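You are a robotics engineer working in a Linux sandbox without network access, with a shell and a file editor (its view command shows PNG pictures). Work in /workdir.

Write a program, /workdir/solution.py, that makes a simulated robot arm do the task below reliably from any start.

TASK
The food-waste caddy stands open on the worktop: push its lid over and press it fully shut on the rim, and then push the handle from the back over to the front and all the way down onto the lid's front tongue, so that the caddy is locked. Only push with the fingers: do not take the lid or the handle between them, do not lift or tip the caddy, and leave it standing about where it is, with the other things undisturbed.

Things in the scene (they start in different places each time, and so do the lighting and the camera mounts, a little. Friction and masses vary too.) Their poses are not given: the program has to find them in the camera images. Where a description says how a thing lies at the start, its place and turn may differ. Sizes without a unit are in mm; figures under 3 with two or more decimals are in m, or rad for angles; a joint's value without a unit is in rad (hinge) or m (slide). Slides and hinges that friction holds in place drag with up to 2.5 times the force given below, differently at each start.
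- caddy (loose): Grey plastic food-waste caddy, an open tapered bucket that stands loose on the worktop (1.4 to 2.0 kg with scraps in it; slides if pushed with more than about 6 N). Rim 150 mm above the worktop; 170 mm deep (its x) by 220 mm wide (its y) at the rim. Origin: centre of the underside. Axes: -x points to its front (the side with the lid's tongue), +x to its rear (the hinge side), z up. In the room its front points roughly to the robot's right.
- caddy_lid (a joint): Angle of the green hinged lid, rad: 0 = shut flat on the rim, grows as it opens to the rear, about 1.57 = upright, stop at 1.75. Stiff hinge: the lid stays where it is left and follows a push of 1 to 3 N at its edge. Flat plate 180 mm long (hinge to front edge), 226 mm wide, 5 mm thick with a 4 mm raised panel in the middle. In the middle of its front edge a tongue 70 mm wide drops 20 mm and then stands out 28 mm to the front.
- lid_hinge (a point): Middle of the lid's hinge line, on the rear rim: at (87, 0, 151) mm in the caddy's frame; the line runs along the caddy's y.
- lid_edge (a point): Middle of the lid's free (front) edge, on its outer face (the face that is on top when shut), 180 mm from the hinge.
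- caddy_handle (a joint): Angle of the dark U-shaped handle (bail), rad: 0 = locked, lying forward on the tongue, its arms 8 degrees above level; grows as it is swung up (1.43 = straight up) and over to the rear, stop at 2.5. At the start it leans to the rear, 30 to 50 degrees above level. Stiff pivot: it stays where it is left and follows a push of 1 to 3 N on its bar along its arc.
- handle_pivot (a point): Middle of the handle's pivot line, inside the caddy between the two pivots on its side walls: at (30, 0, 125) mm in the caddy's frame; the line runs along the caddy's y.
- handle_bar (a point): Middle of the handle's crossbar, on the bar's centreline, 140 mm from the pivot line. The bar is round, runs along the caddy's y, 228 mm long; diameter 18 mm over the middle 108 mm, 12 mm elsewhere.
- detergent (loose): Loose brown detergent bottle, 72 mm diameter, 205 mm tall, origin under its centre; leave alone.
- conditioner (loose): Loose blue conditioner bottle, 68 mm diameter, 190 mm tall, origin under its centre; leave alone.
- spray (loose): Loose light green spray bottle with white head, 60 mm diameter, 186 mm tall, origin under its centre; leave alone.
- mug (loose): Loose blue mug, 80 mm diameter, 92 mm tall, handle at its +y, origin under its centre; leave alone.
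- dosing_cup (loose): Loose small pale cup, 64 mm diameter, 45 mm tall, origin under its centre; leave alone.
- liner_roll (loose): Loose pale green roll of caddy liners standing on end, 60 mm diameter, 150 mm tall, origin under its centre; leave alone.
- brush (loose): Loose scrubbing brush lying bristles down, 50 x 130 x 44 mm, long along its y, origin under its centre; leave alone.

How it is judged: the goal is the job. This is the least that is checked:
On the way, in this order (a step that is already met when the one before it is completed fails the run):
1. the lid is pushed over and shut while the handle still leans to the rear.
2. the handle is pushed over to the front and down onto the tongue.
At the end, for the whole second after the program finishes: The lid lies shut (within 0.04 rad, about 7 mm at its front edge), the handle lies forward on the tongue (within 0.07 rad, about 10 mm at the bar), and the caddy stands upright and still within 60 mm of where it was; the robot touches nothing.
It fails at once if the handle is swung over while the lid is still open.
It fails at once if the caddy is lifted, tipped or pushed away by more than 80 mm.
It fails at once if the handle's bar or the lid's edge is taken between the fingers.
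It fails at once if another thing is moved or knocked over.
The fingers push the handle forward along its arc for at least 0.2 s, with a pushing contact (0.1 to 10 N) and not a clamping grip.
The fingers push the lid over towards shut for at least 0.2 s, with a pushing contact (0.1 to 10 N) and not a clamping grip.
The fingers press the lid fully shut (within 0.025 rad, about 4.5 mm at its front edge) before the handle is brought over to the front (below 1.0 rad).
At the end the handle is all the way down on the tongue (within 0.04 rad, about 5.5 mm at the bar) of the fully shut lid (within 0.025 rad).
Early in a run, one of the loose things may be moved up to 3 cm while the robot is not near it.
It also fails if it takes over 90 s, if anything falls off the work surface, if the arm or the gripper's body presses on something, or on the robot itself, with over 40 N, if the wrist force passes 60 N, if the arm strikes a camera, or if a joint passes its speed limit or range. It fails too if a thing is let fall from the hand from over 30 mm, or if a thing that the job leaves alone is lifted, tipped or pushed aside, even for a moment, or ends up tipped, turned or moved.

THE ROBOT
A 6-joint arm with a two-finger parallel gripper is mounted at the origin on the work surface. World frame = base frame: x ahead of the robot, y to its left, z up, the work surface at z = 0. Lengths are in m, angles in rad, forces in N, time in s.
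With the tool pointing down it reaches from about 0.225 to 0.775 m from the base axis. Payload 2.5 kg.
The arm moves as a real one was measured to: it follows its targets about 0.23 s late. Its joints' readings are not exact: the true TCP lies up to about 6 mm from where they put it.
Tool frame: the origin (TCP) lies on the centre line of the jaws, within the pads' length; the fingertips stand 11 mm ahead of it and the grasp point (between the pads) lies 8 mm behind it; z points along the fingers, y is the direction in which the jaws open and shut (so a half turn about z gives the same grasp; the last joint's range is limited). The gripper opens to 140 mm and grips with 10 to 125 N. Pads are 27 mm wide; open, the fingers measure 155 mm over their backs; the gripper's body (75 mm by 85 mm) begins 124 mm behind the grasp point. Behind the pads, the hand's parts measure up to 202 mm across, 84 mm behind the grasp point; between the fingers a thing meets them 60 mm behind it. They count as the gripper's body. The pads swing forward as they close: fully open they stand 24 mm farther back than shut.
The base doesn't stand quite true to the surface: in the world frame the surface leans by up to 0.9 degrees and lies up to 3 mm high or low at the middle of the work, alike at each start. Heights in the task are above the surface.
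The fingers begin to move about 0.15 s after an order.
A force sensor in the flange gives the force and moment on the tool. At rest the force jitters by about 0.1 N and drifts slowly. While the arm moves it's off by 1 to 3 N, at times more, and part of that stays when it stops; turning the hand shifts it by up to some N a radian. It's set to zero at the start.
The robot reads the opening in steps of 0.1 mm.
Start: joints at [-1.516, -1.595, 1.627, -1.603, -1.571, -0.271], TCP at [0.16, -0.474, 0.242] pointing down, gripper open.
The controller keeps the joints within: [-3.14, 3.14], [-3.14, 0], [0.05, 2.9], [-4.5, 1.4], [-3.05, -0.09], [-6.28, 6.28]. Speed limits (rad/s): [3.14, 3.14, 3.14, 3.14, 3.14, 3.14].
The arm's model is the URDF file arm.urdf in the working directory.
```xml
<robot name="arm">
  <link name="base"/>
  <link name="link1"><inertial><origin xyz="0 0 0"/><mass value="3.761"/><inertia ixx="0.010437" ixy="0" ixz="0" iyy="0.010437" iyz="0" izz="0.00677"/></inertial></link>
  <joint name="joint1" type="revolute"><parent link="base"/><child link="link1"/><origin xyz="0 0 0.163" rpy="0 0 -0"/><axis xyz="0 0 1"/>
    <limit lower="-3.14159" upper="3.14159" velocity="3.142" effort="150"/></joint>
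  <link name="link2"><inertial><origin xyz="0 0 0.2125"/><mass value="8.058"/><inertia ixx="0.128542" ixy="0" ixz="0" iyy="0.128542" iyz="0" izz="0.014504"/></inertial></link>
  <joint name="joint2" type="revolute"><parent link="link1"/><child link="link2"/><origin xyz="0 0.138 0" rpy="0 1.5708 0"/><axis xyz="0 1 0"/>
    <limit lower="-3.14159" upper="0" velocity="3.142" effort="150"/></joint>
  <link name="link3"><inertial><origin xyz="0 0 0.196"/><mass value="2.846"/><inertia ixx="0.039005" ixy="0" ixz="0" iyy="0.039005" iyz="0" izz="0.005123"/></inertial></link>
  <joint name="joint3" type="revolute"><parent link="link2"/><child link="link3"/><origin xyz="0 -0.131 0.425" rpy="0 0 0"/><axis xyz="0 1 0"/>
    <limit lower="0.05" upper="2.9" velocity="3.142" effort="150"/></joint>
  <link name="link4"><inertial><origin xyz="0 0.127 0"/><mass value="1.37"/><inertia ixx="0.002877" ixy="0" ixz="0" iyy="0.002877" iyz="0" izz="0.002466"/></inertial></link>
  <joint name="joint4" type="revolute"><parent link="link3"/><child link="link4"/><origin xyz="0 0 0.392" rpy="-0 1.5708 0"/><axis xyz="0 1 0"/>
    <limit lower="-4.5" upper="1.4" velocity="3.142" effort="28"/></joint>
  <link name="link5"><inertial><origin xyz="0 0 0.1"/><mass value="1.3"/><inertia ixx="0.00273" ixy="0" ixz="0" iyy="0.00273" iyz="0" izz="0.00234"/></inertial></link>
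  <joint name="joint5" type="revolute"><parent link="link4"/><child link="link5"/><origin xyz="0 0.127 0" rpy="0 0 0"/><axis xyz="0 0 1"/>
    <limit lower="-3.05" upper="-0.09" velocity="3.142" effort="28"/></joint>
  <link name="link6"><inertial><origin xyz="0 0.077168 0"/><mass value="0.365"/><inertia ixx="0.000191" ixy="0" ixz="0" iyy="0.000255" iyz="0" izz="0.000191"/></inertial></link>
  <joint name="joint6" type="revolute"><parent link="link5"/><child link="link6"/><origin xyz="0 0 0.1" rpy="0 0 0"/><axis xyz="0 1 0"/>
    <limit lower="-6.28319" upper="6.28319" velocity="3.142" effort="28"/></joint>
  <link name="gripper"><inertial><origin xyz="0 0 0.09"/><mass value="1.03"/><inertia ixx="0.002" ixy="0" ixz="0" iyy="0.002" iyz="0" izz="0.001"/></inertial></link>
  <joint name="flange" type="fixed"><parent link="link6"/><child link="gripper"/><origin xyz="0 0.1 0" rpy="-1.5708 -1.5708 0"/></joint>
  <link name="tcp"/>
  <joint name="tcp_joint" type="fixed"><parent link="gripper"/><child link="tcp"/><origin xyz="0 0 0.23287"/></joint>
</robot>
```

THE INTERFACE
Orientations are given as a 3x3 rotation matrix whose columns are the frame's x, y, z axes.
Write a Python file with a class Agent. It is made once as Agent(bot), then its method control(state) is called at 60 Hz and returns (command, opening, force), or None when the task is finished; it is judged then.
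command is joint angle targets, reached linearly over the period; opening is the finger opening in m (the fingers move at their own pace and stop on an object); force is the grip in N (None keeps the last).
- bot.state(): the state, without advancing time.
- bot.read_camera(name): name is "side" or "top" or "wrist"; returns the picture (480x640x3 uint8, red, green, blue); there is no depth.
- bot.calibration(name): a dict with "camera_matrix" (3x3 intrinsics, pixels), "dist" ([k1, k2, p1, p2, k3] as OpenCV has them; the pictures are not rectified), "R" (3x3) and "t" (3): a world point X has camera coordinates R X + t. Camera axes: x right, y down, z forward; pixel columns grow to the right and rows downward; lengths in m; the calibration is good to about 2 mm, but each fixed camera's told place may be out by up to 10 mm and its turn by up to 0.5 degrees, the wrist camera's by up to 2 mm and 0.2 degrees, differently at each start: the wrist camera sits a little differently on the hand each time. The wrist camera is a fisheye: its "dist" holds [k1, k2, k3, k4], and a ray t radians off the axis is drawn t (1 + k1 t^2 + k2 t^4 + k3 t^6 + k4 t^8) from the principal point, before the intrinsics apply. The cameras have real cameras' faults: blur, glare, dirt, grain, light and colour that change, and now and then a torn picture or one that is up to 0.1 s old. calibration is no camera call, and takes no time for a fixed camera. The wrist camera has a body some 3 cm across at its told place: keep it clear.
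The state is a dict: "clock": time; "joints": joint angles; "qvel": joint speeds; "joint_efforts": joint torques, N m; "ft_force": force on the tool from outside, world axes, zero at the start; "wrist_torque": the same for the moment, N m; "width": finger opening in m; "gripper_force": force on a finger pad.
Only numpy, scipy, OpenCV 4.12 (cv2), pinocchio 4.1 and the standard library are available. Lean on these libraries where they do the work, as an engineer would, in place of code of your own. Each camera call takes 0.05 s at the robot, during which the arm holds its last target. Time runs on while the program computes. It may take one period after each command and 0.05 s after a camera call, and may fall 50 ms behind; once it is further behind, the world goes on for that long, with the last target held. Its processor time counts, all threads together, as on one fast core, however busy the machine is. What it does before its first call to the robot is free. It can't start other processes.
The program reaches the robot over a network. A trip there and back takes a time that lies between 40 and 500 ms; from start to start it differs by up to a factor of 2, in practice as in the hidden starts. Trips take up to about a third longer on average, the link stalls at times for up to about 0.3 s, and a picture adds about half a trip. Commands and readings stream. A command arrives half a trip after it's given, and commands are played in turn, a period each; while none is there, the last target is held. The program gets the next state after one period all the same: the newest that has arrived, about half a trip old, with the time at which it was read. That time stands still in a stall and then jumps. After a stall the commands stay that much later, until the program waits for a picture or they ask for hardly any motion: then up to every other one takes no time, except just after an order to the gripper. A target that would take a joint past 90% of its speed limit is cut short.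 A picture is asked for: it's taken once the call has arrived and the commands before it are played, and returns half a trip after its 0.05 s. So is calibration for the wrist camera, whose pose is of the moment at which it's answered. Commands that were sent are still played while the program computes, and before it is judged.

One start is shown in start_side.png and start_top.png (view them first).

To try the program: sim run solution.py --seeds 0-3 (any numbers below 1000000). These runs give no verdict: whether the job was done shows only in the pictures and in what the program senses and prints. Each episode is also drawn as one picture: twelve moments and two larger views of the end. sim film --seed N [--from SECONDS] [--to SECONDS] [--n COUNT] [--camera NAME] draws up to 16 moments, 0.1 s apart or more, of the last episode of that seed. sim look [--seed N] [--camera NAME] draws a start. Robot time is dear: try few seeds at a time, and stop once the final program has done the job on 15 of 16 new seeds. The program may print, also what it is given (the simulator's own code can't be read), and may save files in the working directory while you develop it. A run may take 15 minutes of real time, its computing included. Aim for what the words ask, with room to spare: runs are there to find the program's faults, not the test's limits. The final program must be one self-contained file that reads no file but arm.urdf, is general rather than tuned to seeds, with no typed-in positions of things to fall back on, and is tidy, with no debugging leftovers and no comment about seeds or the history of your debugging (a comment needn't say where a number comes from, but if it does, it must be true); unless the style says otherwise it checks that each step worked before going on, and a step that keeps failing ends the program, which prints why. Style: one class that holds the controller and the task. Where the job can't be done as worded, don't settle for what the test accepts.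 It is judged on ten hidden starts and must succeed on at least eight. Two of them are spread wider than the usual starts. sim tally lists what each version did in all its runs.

View /workdir/start_side.png

View /workdir/start_top.png

```bash
cd /workdir; ls -la; sim --help; sim run --help; sim look --help; sim film --help; nproc; python3 -c "import matplotlib; print(matplotlib.__version__)"
```

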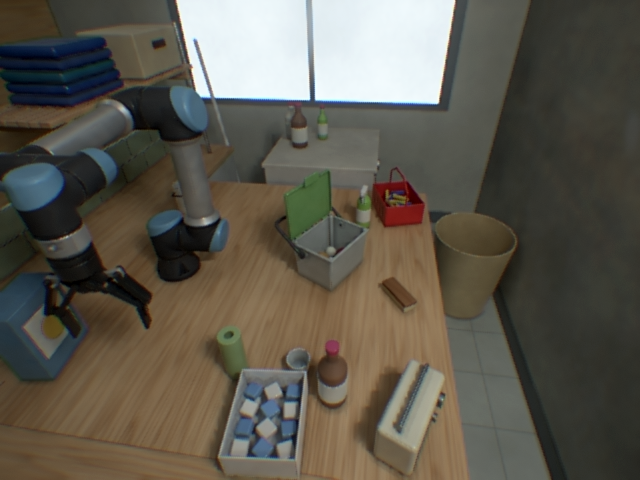

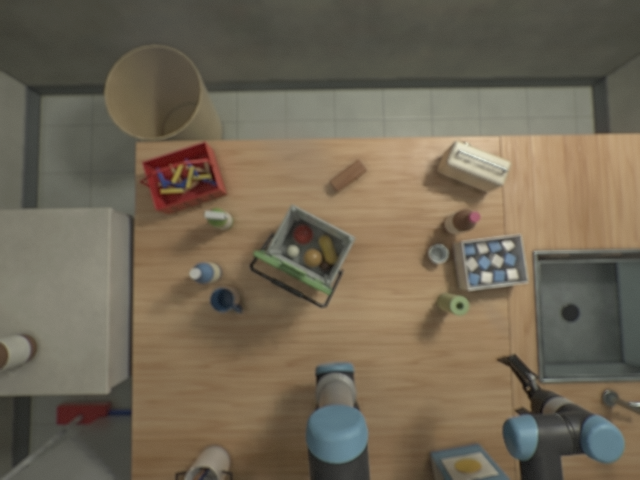

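```text
total 688
drwxr-xr-x  3 agent agent   4096 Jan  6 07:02 .
drwxr-xr-x 23 root  root    4096 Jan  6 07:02 ..
-rw-r--r--  1 agent agent   2854 Jan  1  1970 arm.urdf
drwxr-xr-x  2 agent agent   4096 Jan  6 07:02 pics
-rw-r--r--  1 agent agent 344359 Jan  1  1970 start_side.png
-rw-r--r--  1 agent agent 338498 Jan  1  1970 start_top.png
usage: sim [-h] {run,look,film,tally} ...

positional arguments:
  {run,look,film,tally}

options:
  -h, --help            show this help message and exit
usage: sim run [-h] [--seeds SEEDS] [--film] program

positional arguments:
  program

options:
  -h, --help     show this help message and exit
  --seeds SEEDS
  --film
usage: sim look [-h] [--seed SEED] [--camera CAMERA]

options:
  -h, --help       show this help message and exit
  --seed SEED
  --camera CAMERA
usage: sim film [-h] [--seed SEED] [--from START] [--to STOP] [--n N]
                [--camera CAMERA]

options:
  -h, --help       show this help message and exit
  --seed SEED
  --from START
  --to STOP
  --n N
  --camera CAMERA
4
Traceback (most recent call last):
  File "<string>", line 1, in <module>
    import matplotlib; print(matplotlib.__version__)
    ^^^^^^^^^^^^^^^^^
ModuleNotFoundError: No module named 'matplotlib'
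```

```bash
cd /workdir; for s in 0 1 2 3 4 5; do sim look --seed $s; done; sim look --seed 0 --camera wrist; ls pics; sim tally
```

```text
picture: /workdir/pics/look_1.png
picture: /workdir/pics/look_2.png
picture: /workdir/pics/look_3.png
picture: /workdir/pics/look_4.png
picture: /workdir/pics/look_5.png
picture: /workdir/pics/look_6.png
picture: /workdir/pics/look_7.png
look_1.png
look_2.png
look_3.png
look_4.png
look_5.png
look_6.png
look_7.png
no runs yet
```

```bash
cd /workdir; python3 -c "
import cv2,numpy as np
ims=[cv2.imread(f'pics/look_{i}.png') for i in range(1,8)]
print([i.shape for i in ims])
"
```

View /workdir/pics/look_1.png

View /workdir/pics/look_7.png

```text
[(480, 640, 3), (480, 640, 3), (480, 640, 3), (480, 640, 3), (480, 640, 3), (480, 640, 3), (480, 640, 3)]
```

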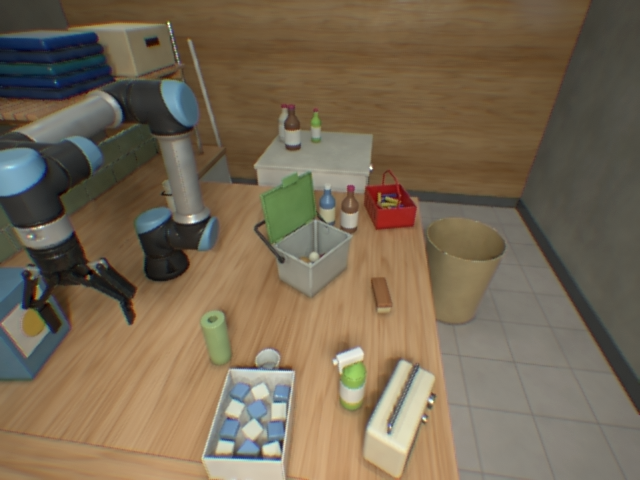

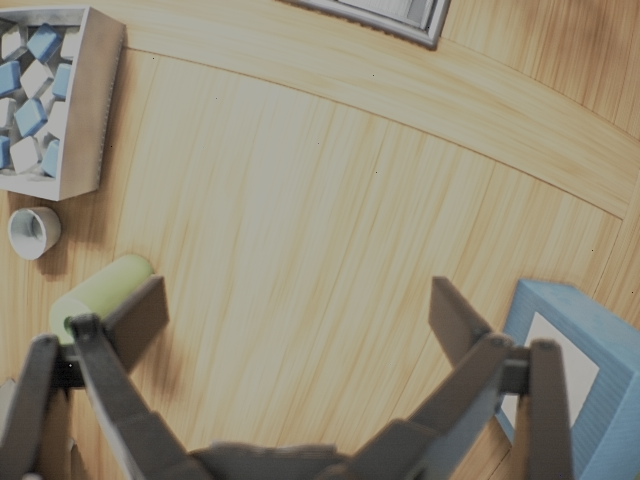

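```bash
cd /workdir; for s in 0 1 2 3 4 5 6 7 8 9 10 11; do sim look --seed $s --camera top; done >/dev/null; python3 -c "
import cv2,numpy as np
ims=[cv2.imread(f'pics/look_{i}.png')[100:400,120:520] for i in range(8,20)]
cv2.imwrite('m.png',np.vstack([np.hstack(ims[i:i+4]) for i in (0,4,8)]))
ims=[cv2.imread(f'pics/look_{i}.png')[120:370,170:470] for i in range(1,7)]
cv2.imwrite('m2.png',cv2.resize(np.vstack([np.hstack(ims[i:i+3]) for i in (0,3)]),None,fx=1.7,fy=1.7))
"
```

View /workdir/m.png

View /workdir/m2.png

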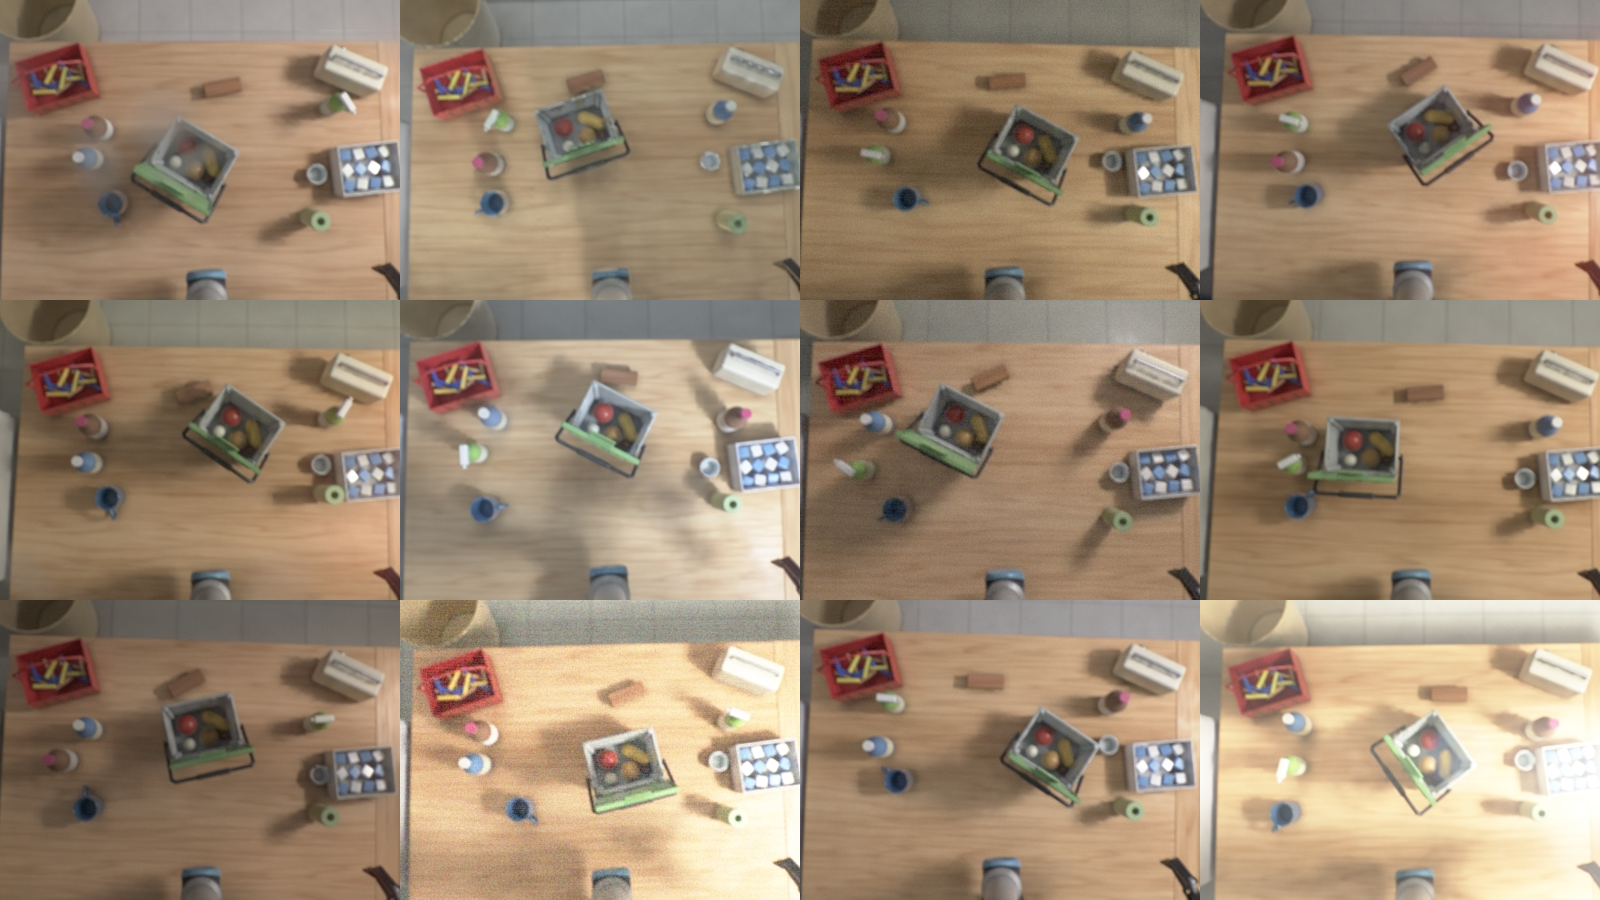

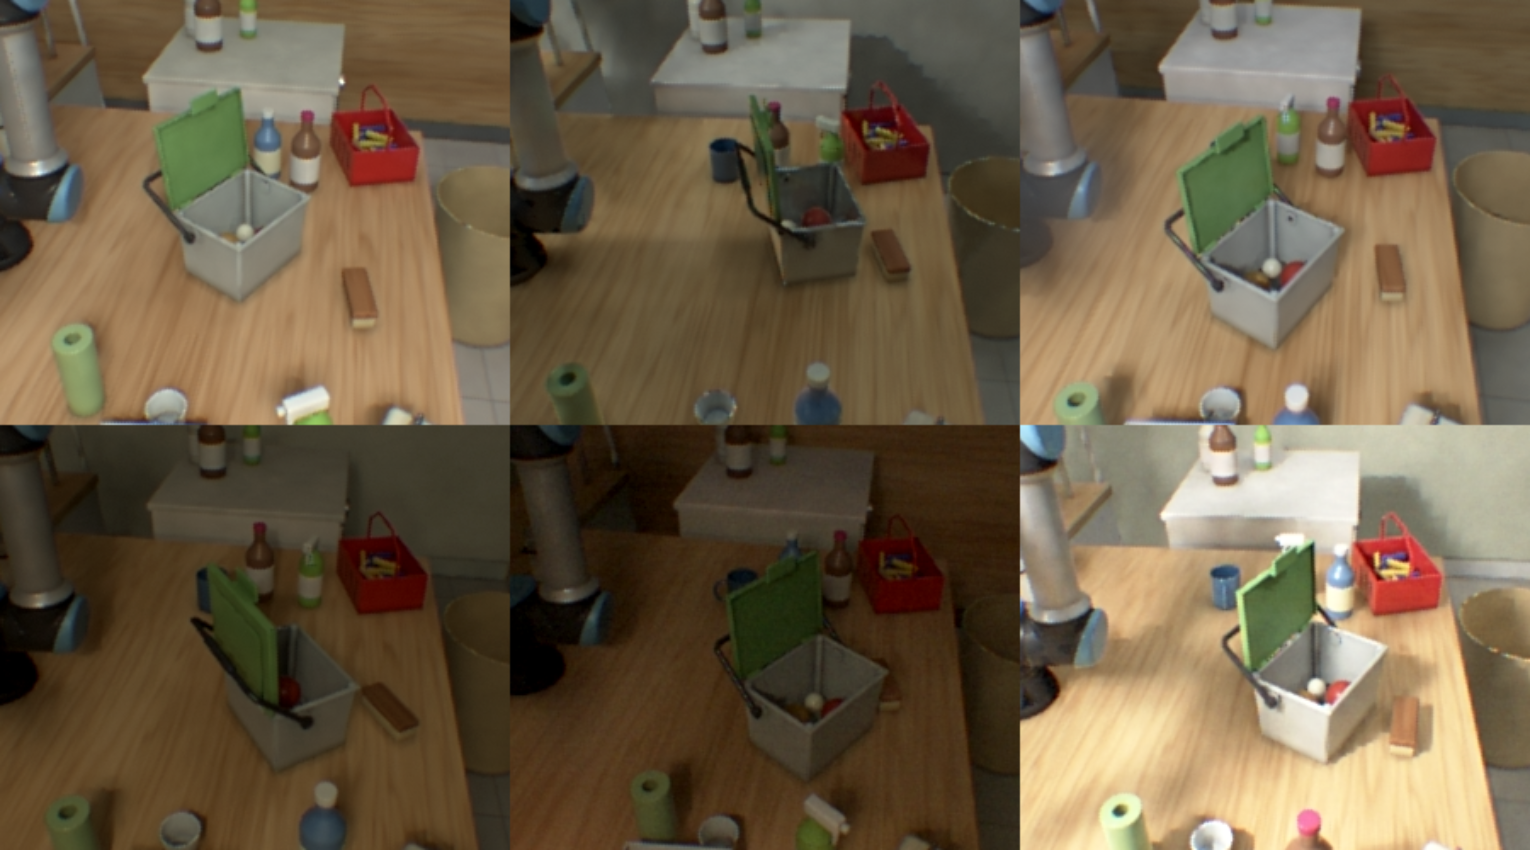

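```bash
mkdir -p /workdir/dev /workdir/data; cd /workdir; cat > dev/probe.py <<'EOF'
import numpy as np, pinocchio as pin, pickle, time
from scipy.spatial.transform import Rotation as Rot
class Agent:
    def __init__(s,bot):
        s.m=pin.buildModelFromUrdf('arm.urdf'); s.d=s.m.createData(); s.f=s.m.getFrameId('tcp')
        s.bot=bot; s.st=bot.state(); s.q=np.array(s.st['joints']); s.g=s.run(); s.out=[]; s.log=[]
    def fk(s,q):
        pin.framesForwardKinematics(s.m,s.d,np.array(q)); return s.d.oMf[s.f].copy()
    def ik(s,T,q):
        q=q.copy()
        for i in range(50):
            e=pin.log(s.fk(q).actInv(T)).vector
            if np.linalg.norm(e)<1e-6: break
            J=pin.computeFrameJacobian(s.m,s.d,q,s.f); dq=np.linalg.solve(J.T@J+1e-5*np.eye(6),J.T@e)
            q+=dq*min(1,0.3/np.abs(dq).max())
        return q
    def go(s,q,T):
        q0=s.q.copy(); n=int(T*60)
        for i in range(1,n+1):
            u=i/n; s.q=q0+(q-q0)*(u**3*(10-15*u+6*u*u)); yield
    def shot(s,n):
        im=s.bot.read_camera(n); c=s.bot.calibration(n); st=s.bot.state()
        s.out.append(dict(name=n,im=im,cal=c,q=np.array(st['joints']),t=st['clock'])); return c
    def run(s):
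        s.shot('top'); s.shot('side'); c=s.shot('wrist')
        T=s.fk(s.q); R=np.array(c['R']); t=np.array(c['t'])
        print(T); print('cam in tool',T.rotation.T@(-R.T@t-T.translation),T.rotation.T@R.T)
        R0=T.rotation
        yield from s.go(s.ik(pin.SE3(R0,np.array([.16,-.474,.45])),s.q),1.2)
        q=s.q.copy(); q[0]+=1.2
        R1=s.fk(q).rotation
        for p,T_ in (([.45,0,.45],2.2),([.55,-.12,.42],1.2),([.35,.1,.42],1.4)):
            Rd=np.array([[0,1,0],[1,0,0],[0,0,-1.]]) 
            Rd=max([Rot.from_euler('z',k*np.pi).as_matrix()@np.diag([1.,-1,-1]) for k in (0,1)],key=lambda r:np.trace(r.T@R1))
            q=s.ik(pin.SE3(Rd,np.array(p)),q)
            yield from s.go(q,T_)
            yield from s.go(q,.6)
            c=s.shot('wrist'); yield
            T=s.fk(s.q); R=np.array(c['R']); t=np.array(c['t'])
            print(q.round(2),'cam in tool',(T.rotation.T@(-R.T@t-T.translation)).round(4))
        s.shot('side')
        pickle.dump((s.out,s.log),open('data/p_%d.pkl'%(time.time()*1000),'wb'))
    def control(s,st):
        s.st=st; s.log.append((s.q.copy(),dict(st)))
        try: next(s.g)
        except StopIteration: return None
        return s.q,0.0,20
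EOF
sim run dev/probe.py --seeds 0-0; ls data
```

```text
seed 0: ran (10.88 s)
  peaks (forces smoothed over 0.04 s; joint_speed as a share of its limit): {'wrist_N': 1.17, 'joint_speed': 0.32}
  printed:
      R =
        0.320101    -0.947383 -9.96065e-06
       -0.947383    -0.320101  5.02208e-05
    -5.07668e-05 -6.63918e-06           -1
      p =  0.160022 -0.473688  0.242174
    
    cam in tool [ 0.08240421  0.01361761 -0.21239393] [[-1.36400503e-03 -9.70104873e-01 -2.42682251e-01]
     [ 9.99999054e-01 -1.27980945e-03 -5.04587163e-04]
     [ 1.78915426e-04 -2.42682710e-01  9.70105701e-01]]
    [-0.3  -1.6   1.07 -1.05 -1.57 -0.3 ] cam in tool [ 0.0824  0.0136 -0.2124]
    [-0.46 -1.34  0.88 -1.11 -1.57 -0.46] cam in tool [ 0.0824  0.0136 -0.2124]
    [-0.1  -1.83  1.36 -1.1  -1.57 -0.1 ] cam in tool [ 0.0824  0.0136 -0.2124]
seed 0 drawn, picture: /workdir/pics/film_1_0.png
1 run
p_1799219130935.pkl
```

```bash
cd /workdir; python3 -c "
import pickle,glob,cv2,numpy as np
np.set_printoptions(precision=4,suppress=True)
o,l=pickle.load(open(glob.glob('data/p_*')[0],'rb'))
for s in o[:3]: print(s['name'],s['cal'],-np.array(s['cal']['R']).T@s['cal']['t'])
print([s['t'] for s in o]); print(l[100][1])
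cv2.imwrite('m.png',np.vstack([np.hstack([o[3]['im'],o[4]['im']]),np.hstack([o[5]['im'],o[6]['im']])])[...,::-1])
"
```

View /workdir/m.png

```text
top {'camera_matrix': array([[392.41,   0.  , 322.59],
       [  0.  , 391.91, 239.52],
       [  0.  ,   0.  ,   1.  ]]), 'dist': array([-0.0541,  0.0611, -0.001 , -0.0001, -0.0206]), 'R': array([[-0.0102, -0.9999, -0.0056],
       [-0.9967,  0.0106, -0.0804],
       [ 0.0804,  0.0047, -0.9967]]), 't': array([0.0259, 0.6052, 1.2953])} [0.4993 0.0134 1.3398]
side {'camera_matrix': array([[352.1667,   0.    , 328.5467],
       [  0.    , 352.1667, 232.3867],
       [  0.    ,   0.    ,   1.    ]]), 'dist': array([0., 0., 0., 0., 0.]), 'R': array([[ 0.9907,  0.1361,  0.0055],
       [ 0.0797, -0.5463, -0.8338],
       [-0.1105,  0.8265, -0.552 ]]), 't': array([-0.5874,  0.1324,  1.2965])} [ 0.7146 -0.9193  0.8293]
wrist {'camera_matrix': array([[419.3,   0. , 319.5],
       [  0. , 419. , 239.5],
       [  0. ,   0. ,   1. ]]), 'dist': array([-0.012,  0.   ,  0.   ,  0.   ]), 'R': array([[-0.9478, -0.3188, -0.0002],
       [-0.3093,  0.9195,  0.2427],
       [-0.0772,  0.2301, -0.9701]]), 't': array([-0.0128,  0.4547,  0.5823])} [ 0.1735 -0.5561  0.4546]
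[0.15, 0.3417, 0.625, 4.9167, 7.0167, 9.3333, 9.5333]
{'clock': 2.2917, 'joints': array([-1.5079, -1.4704,  0.9459, -1.0462, -1.5708, -0.2717]), 'qvel': array([ 0.1007, -0.0046, -0.0122,  0.0185, -0.0002,  0.0003]), 'joint_efforts': array([  2.4442, -26.2299, -20.3378,  -2.716 ,   0.1162,   0.0233]), 'ft_force': array([-1.2104,  0.5225, -0.1979]), 'wrist_torque': array([-0.0153,  0.081 ,  0.0063]), 'gripper_force': 0.0, 'width': 0.0}
```

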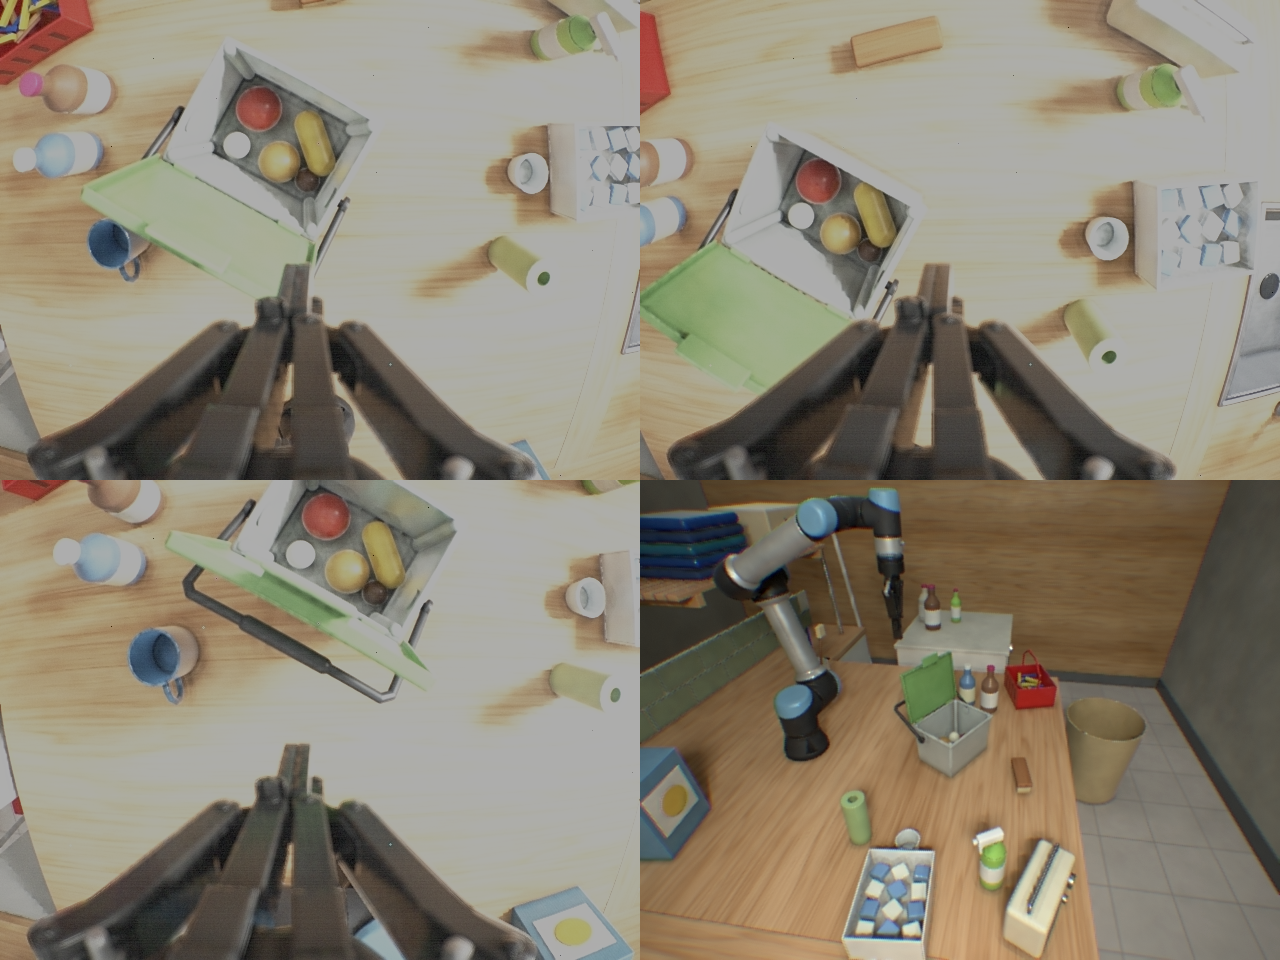

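```bash
cd /workdir; for s in 6 7 8 9 10 11; do sim look --seed $s --camera side; done >/dev/null; cat > dev/v.py <<'EOF'
import cv2,numpy as np,pickle,glob
def G(im):
    f=cv2.GaussianBlur(im.astype(np.float32),(0,0),1.0); b,g,r=cv2.split(f)
    return (g-np.maximum(r,b))/(g+20)
def show(x): return np.clip(128+x*600,0,255).astype(np.uint8)
ims=[show(G(cv2.imread(f'pics/look_{i}.png')))[130:350,170:470] for i in list(range(8,20))+list(range(1,7))+list(range(20,26))]
cv2.imwrite('m.png',np.vstack([np.hstack(ims[i:i+6]) for i in (0,6,12,18)]))
o,l=pickle.load(open(glob.glob('data/p_*')[0],'rb'))
cv2.imwrite('m2.png',np.vstack([np.hstack([show(G(o[i]['im'][...,::-1])) for i in (3,5)]),cv2.resize(cv2.cvtColor(o[5]['im'][:240,120:480],cv2.COLOR_RGB2GRAY),(1280,853))]))
EOF
python3 dev/v.py
```

View /workdir/m.png

View /workdir/m2.png

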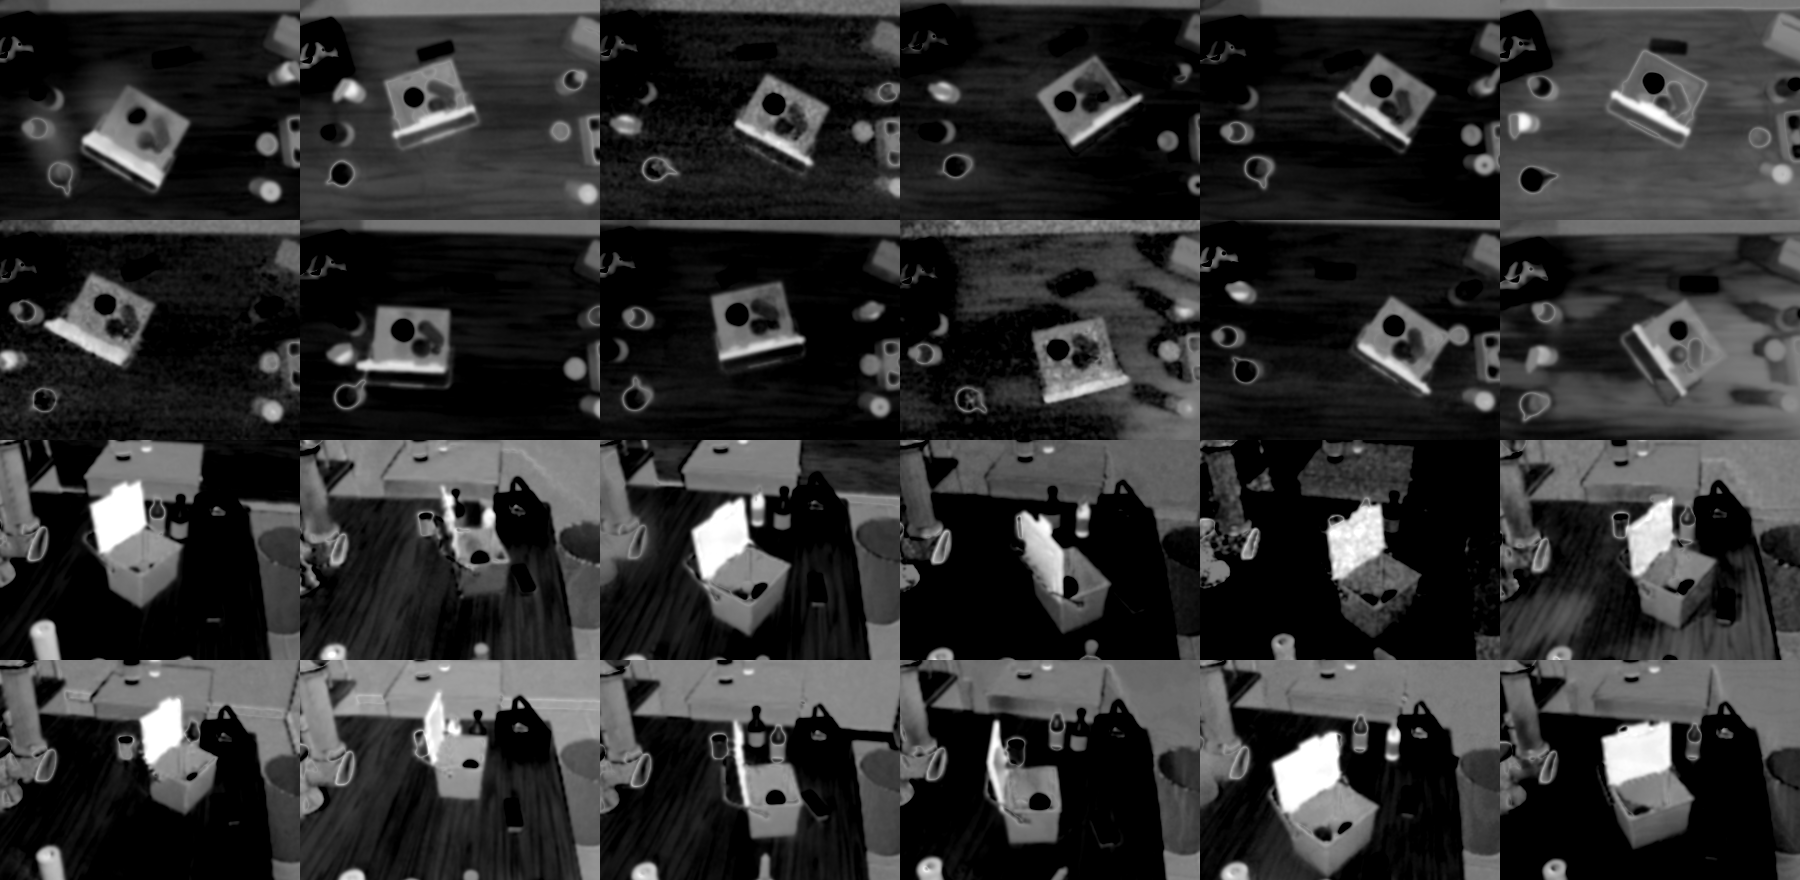

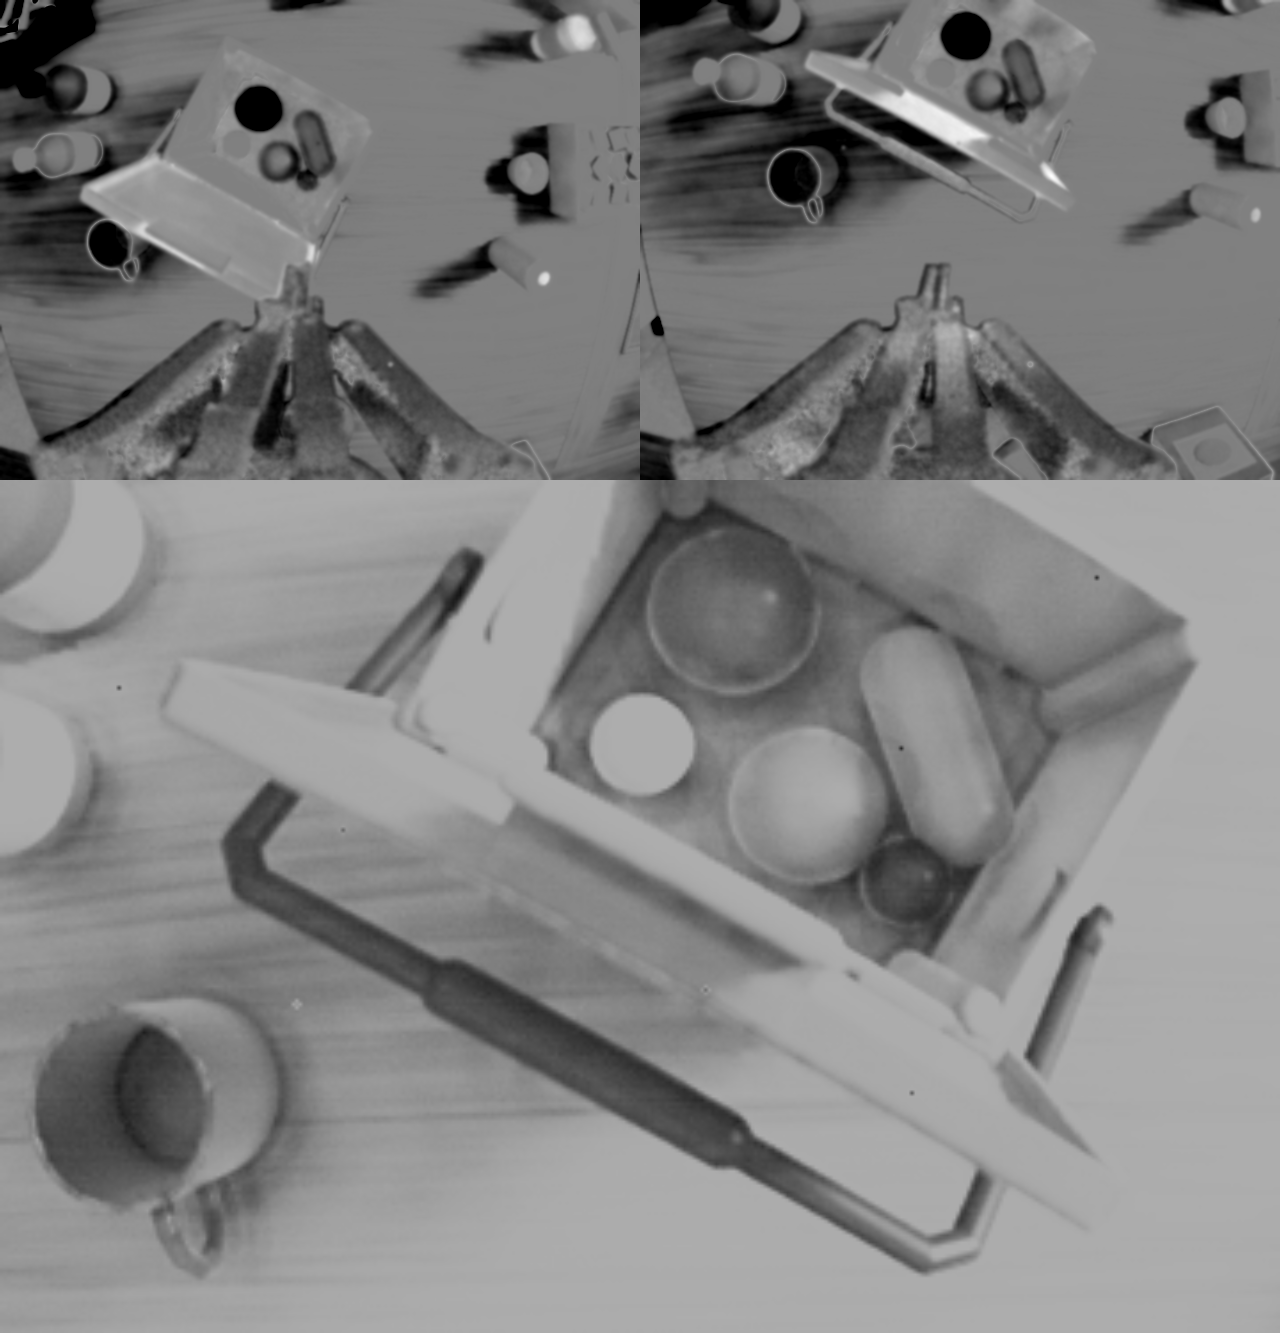

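```bash
cd /workdir; cat > solution.py <<'EOF'
"""Shut the food-waste caddy's lid and lock it with its handle, pushing with closed fingers.

The fixed cameras find the caddy roughly; a model of its lid and handle is then fitted to wrist
pictures. Lid and handle are each swept along their arc and pressed home under force control.
Points in the caddy's frame have x to the rear and z up; lengths are in m.
"""
import cv2
import numpy as np
import pinocchio as pin
from scipy.ndimage import gaussian_filter1d, map_coordinates
from scipy.optimize import least_squares
from scipy.spatial.transform import Rotation

RATE = 60

# The caddy.
RIM_X, RIM_Y, RIM_Z = 0.085, 0.110, 0.150
HINGE = np.array([0.087, 0.0, 0.151])
LID_LENGTH, LID_HALF_WIDTH = 0.180, 0.113
LID_INNER, LID_OUTER, LID_PANEL = -0.005, 0.005, 0.009  # faces, measured from the hinge line
LID_OPEN = 1.65
PIVOT = np.array([0.030, 0.0, 0.125])
HANDLE_LENGTH, HANDLE_RISE = 0.140, np.radians(8)
HANDLE_BACK = 2.3
ARM_Y, BAR_RADIUS, ROD_RADIUS = 0.122, 0.009, 0.006

# The entries of the estimate of the caddy's state.
X, Y, Z, ROLL, PITCH, YAW, LID, HANDLE = range(8)

# The hand.
TIP_AHEAD, PAD_HALF_WIDTH = 0.011, 0.0135
OPEN, SHUT, GRIP = 0.14, 0.0, 40.0


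class Agent:
    def __init__(self, bot):
        self.model = pin.buildModelFromUrdf("arm.urdf")
        self.data = self.model.createData()
        self.tcp = self.model.getFrameId("tcp")
        self.bot = bot
        self.state = bot.state()
        self.target = np.array(self.state["joints"], float)
        self.opening = OPEN
        self.caddy = None
        self.script = self.run()

    def control(self, state):
        self.state = state
        try:
            next(self.script)
        except StopIteration:
            return None
        return self.target.copy(), self.opening, GRIP

    # ---------------------------------------------------------------- geometry

    @staticmethod
    def lid_point(angle, radius, height, y=0.0):
        """A point of the lid in the caddy's frame: `radius` along it, `height` out of its face."""
        c, s = np.cos(angle), np.sin(angle)
        parts = np.broadcast_arrays(height * s - radius * c, y, radius * s + height * c)
        return HINGE + np.stack(parts, -1)

    @staticmethod
    def handle_point(angle, radius=HANDLE_LENGTH, y=0.0):
        """A point in the plane of the handle, in the caddy's frame."""
        rise = angle + HANDLE_RISE
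        parts = np.broadcast_arrays(-radius * np.cos(rise), y, radius * np.sin(rise))
        return PIVOT + np.stack(parts, -1)

    @staticmethod
    def caddy_rotation(caddy):
        return Rotation.from_euler("ZYX", caddy[[YAW, PITCH, ROLL]]).as_matrix()

    def to_world(self, caddy, points):
        return points @ self.caddy_rotation(caddy).T + caddy[:3]

    # ------------------------------------------------------------------ vision

    def take_view(self, name):
        image = self.bot.read_camera(name)
        return self.make_view(name, image, self.bot.calibration(name))

    @staticmethod
    def make_view(name, image, calibration):
        """A calibration together with the picture's greenness and log brightness."""
        view = {key: np.asarray(calibration[key], float) for key in ("camera_matrix", "dist", "R", "t")}
        red, green, blue = cv2.split(cv2.GaussianBlur(image.astype(np.float32), (0, 0), 1.0))
        view["green"] = (green - np.maximum(red, blue)) / (green + 20)
        view["light"] = np.log((red + green + blue) / 3 + 10)
        view["fisheye"] = name == "wrist"
        return view

    @staticmethod
    def project(view, points):
        local = (points.reshape(-1, 3) @ view["R"].T + view["t"])[:, None]
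        lens = cv2.fisheye if view["fisheye"] else cv2
        pixels = lens.projectPoints(local, np.zeros(3), np.zeros(3), view["camera_matrix"], view["dist"])[0]
        return pixels.reshape(points.shape[:-1] + (2,))

    @staticmethod
    def sample(image, pixels):
        return map_coordinates(image, [pixels[..., 1], pixels[..., 0]], order=1, mode="nearest")

    def search_caddy(self, top, side):
        """Slide a template of the green lid and the grey rim over the arm's reach, at every turn.

        Returns the best estimate and how green its lid is, from 0 to 1.
        """
        cell, half = 0.008, 22
        grid = np.stack(np.meshgrid(np.arange(0.1, 0.95, cell), np.arange(-0.6, 0.6, cell), indexing="ij"), -1)

        def on_plane(view, z, low, high):
            image = cv2.GaussianBlur(np.clip((view["green"] - low) / (high - low), 0, 1), (0, 0), 1.5)
            return self.sample(image, self.project(view, np.dstack([grid, np.full(grid.shape[:2], z)])))

        layers = []  # a map of the worktop at one height, template points on it, and their weights
        across = np.linspace(-0.1, 0.1, 15)
        for radius in (0.03, 0.09, 0.15):
            points = self.lid_point(LID_OPEN, radius, 0.0, np.r_[across, -0.135, 0.135])
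            green = on_plane(top, points[0, 2], 0.0, 0.1) + on_plane(side, points[0, 2], 0.0, 0.1)
            layers.append((green, points, np.r_[np.ones(15), -2, -2] / 90))
        grey = on_plane(top, RIM_Z, -0.15, 0.0)
        along = np.linspace(-0.07, 0.05, 9)
        for margin, weight in ((-0.012, 1.0), (0.018, -1.0)):
            points = [(-RIM_X - margin, y, RIM_Z) for y in across]
            points += [(x, sign * (RIM_Y + margin), RIM_Z) for x in along for sign in (-1, 1)]
            layers.append((grey, np.array(points), np.full(len(points), weight / len(points))))

        best = (-np.inf, None, 0.0)
        for yaw in np.radians(np.arange(-180, 180, 5)):
            turn = Rotation.from_euler("z", yaw).as_matrix()
            scores = []
            for plane, points, weights in layers:
                kernel = np.zeros((2 * half + 1,) * 2, np.float32)
                cells = np.rint((points @ turn.T)[:, :2] / cell).astype(int) + half
                np.add.at(kernel, tuple(cells.T), weights)
                scores.append(cv2.filter2D(plane, -1, kernel, borderType=cv2.BORDER_CONSTANT))
            total = sum(scores)
            peak = np.unravel_index(total.argmax(), total.shape)
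            if total[peak] > best[0]:
                caddy = np.array([*grid[peak], 0, 0, 0, yaw, LID_OPEN, HANDLE_BACK])
                best = (total[peak], caddy, sum(score[peak] for score in scores[:3]))
        return best[1:]
EOF
cat > dev/coarse.py <<'EOF'
import sys,time; sys.path.insert(0,'.')
from solution import *
import pickle,glob
o,l=pickle.load(open(glob.glob('data/p_*')[0],'rb'))
a=Agent.__new__(Agent); out=[]
for s,(i,j) in enumerate(zip(range(8,20),list(range(1,7))+list(range(20,26)))):
    ti=cv2.imread(f'pics/look_{i}.png'); si=cv2.imread(f'pics/look_{j}.png')
    t=a.make_view('top',ti[...,::-1],o[0]['cal']); sd=a.make_view('side',si[...,::-1],o[1]['cal'])
    t0=time.process_time(); c,g=a.search_caddy(t,sd); print(s,c[:2].round(3),np.degrees(c[5]).round(),round(g,2),round(time.process_time()-t0,2))
    for v,im in((t,ti),(sd,si)):
        for P in (np.array([[x*RIM_X,y*RIM_Y,RIM_Z] for x,y in((1,1),(1,-1),(-1,-1),(-1,1))]),a.lid_point(c[LID],np.array([0,0,.18,.18]),0,np.array([1,-1,-1,1])*.113)):
            cv2.polylines(im,[a.project(v,a.to_world(c,P)).round().astype(np.int32)],True,(0,0,255))
        out.append(im[130:350,170:470])
cv2.imwrite('m.png',np.vstack([np.hstack(out[i:i+6]) for i in (0,6,12,18)]))
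EOF
python3 dev/coarse.py
```

View /workdir/m.png

```text
0 [0.54  0.048] 150.0 0.96 0.46
1 [0.644 0.104] -160.0 0.77 0.42
2 [ 0.58 -0.08] 155.0 0.9 0.42
3 [ 0.636 -0.072] -145.0 0.72 0.42
4 [ 0.644 -0.096] 145.0 0.83 0.55
5 [ 0.66  -0.016] 150.0 0.9 0.51
6 [0.644 0.152] 150.0 0.87 0.52
7 [0.58  0.144] 175.0 0.83 0.42
8 [0.628 0.016] -170.0 0.73 0.44
9 [ 0.516 -0.048] -170.0 0.66 0.43
10 [ 0.564 -0.136] 145.0 0.76 0.64
11 [ 0.556 -0.08 ] 125.0 0.79 0.4
```

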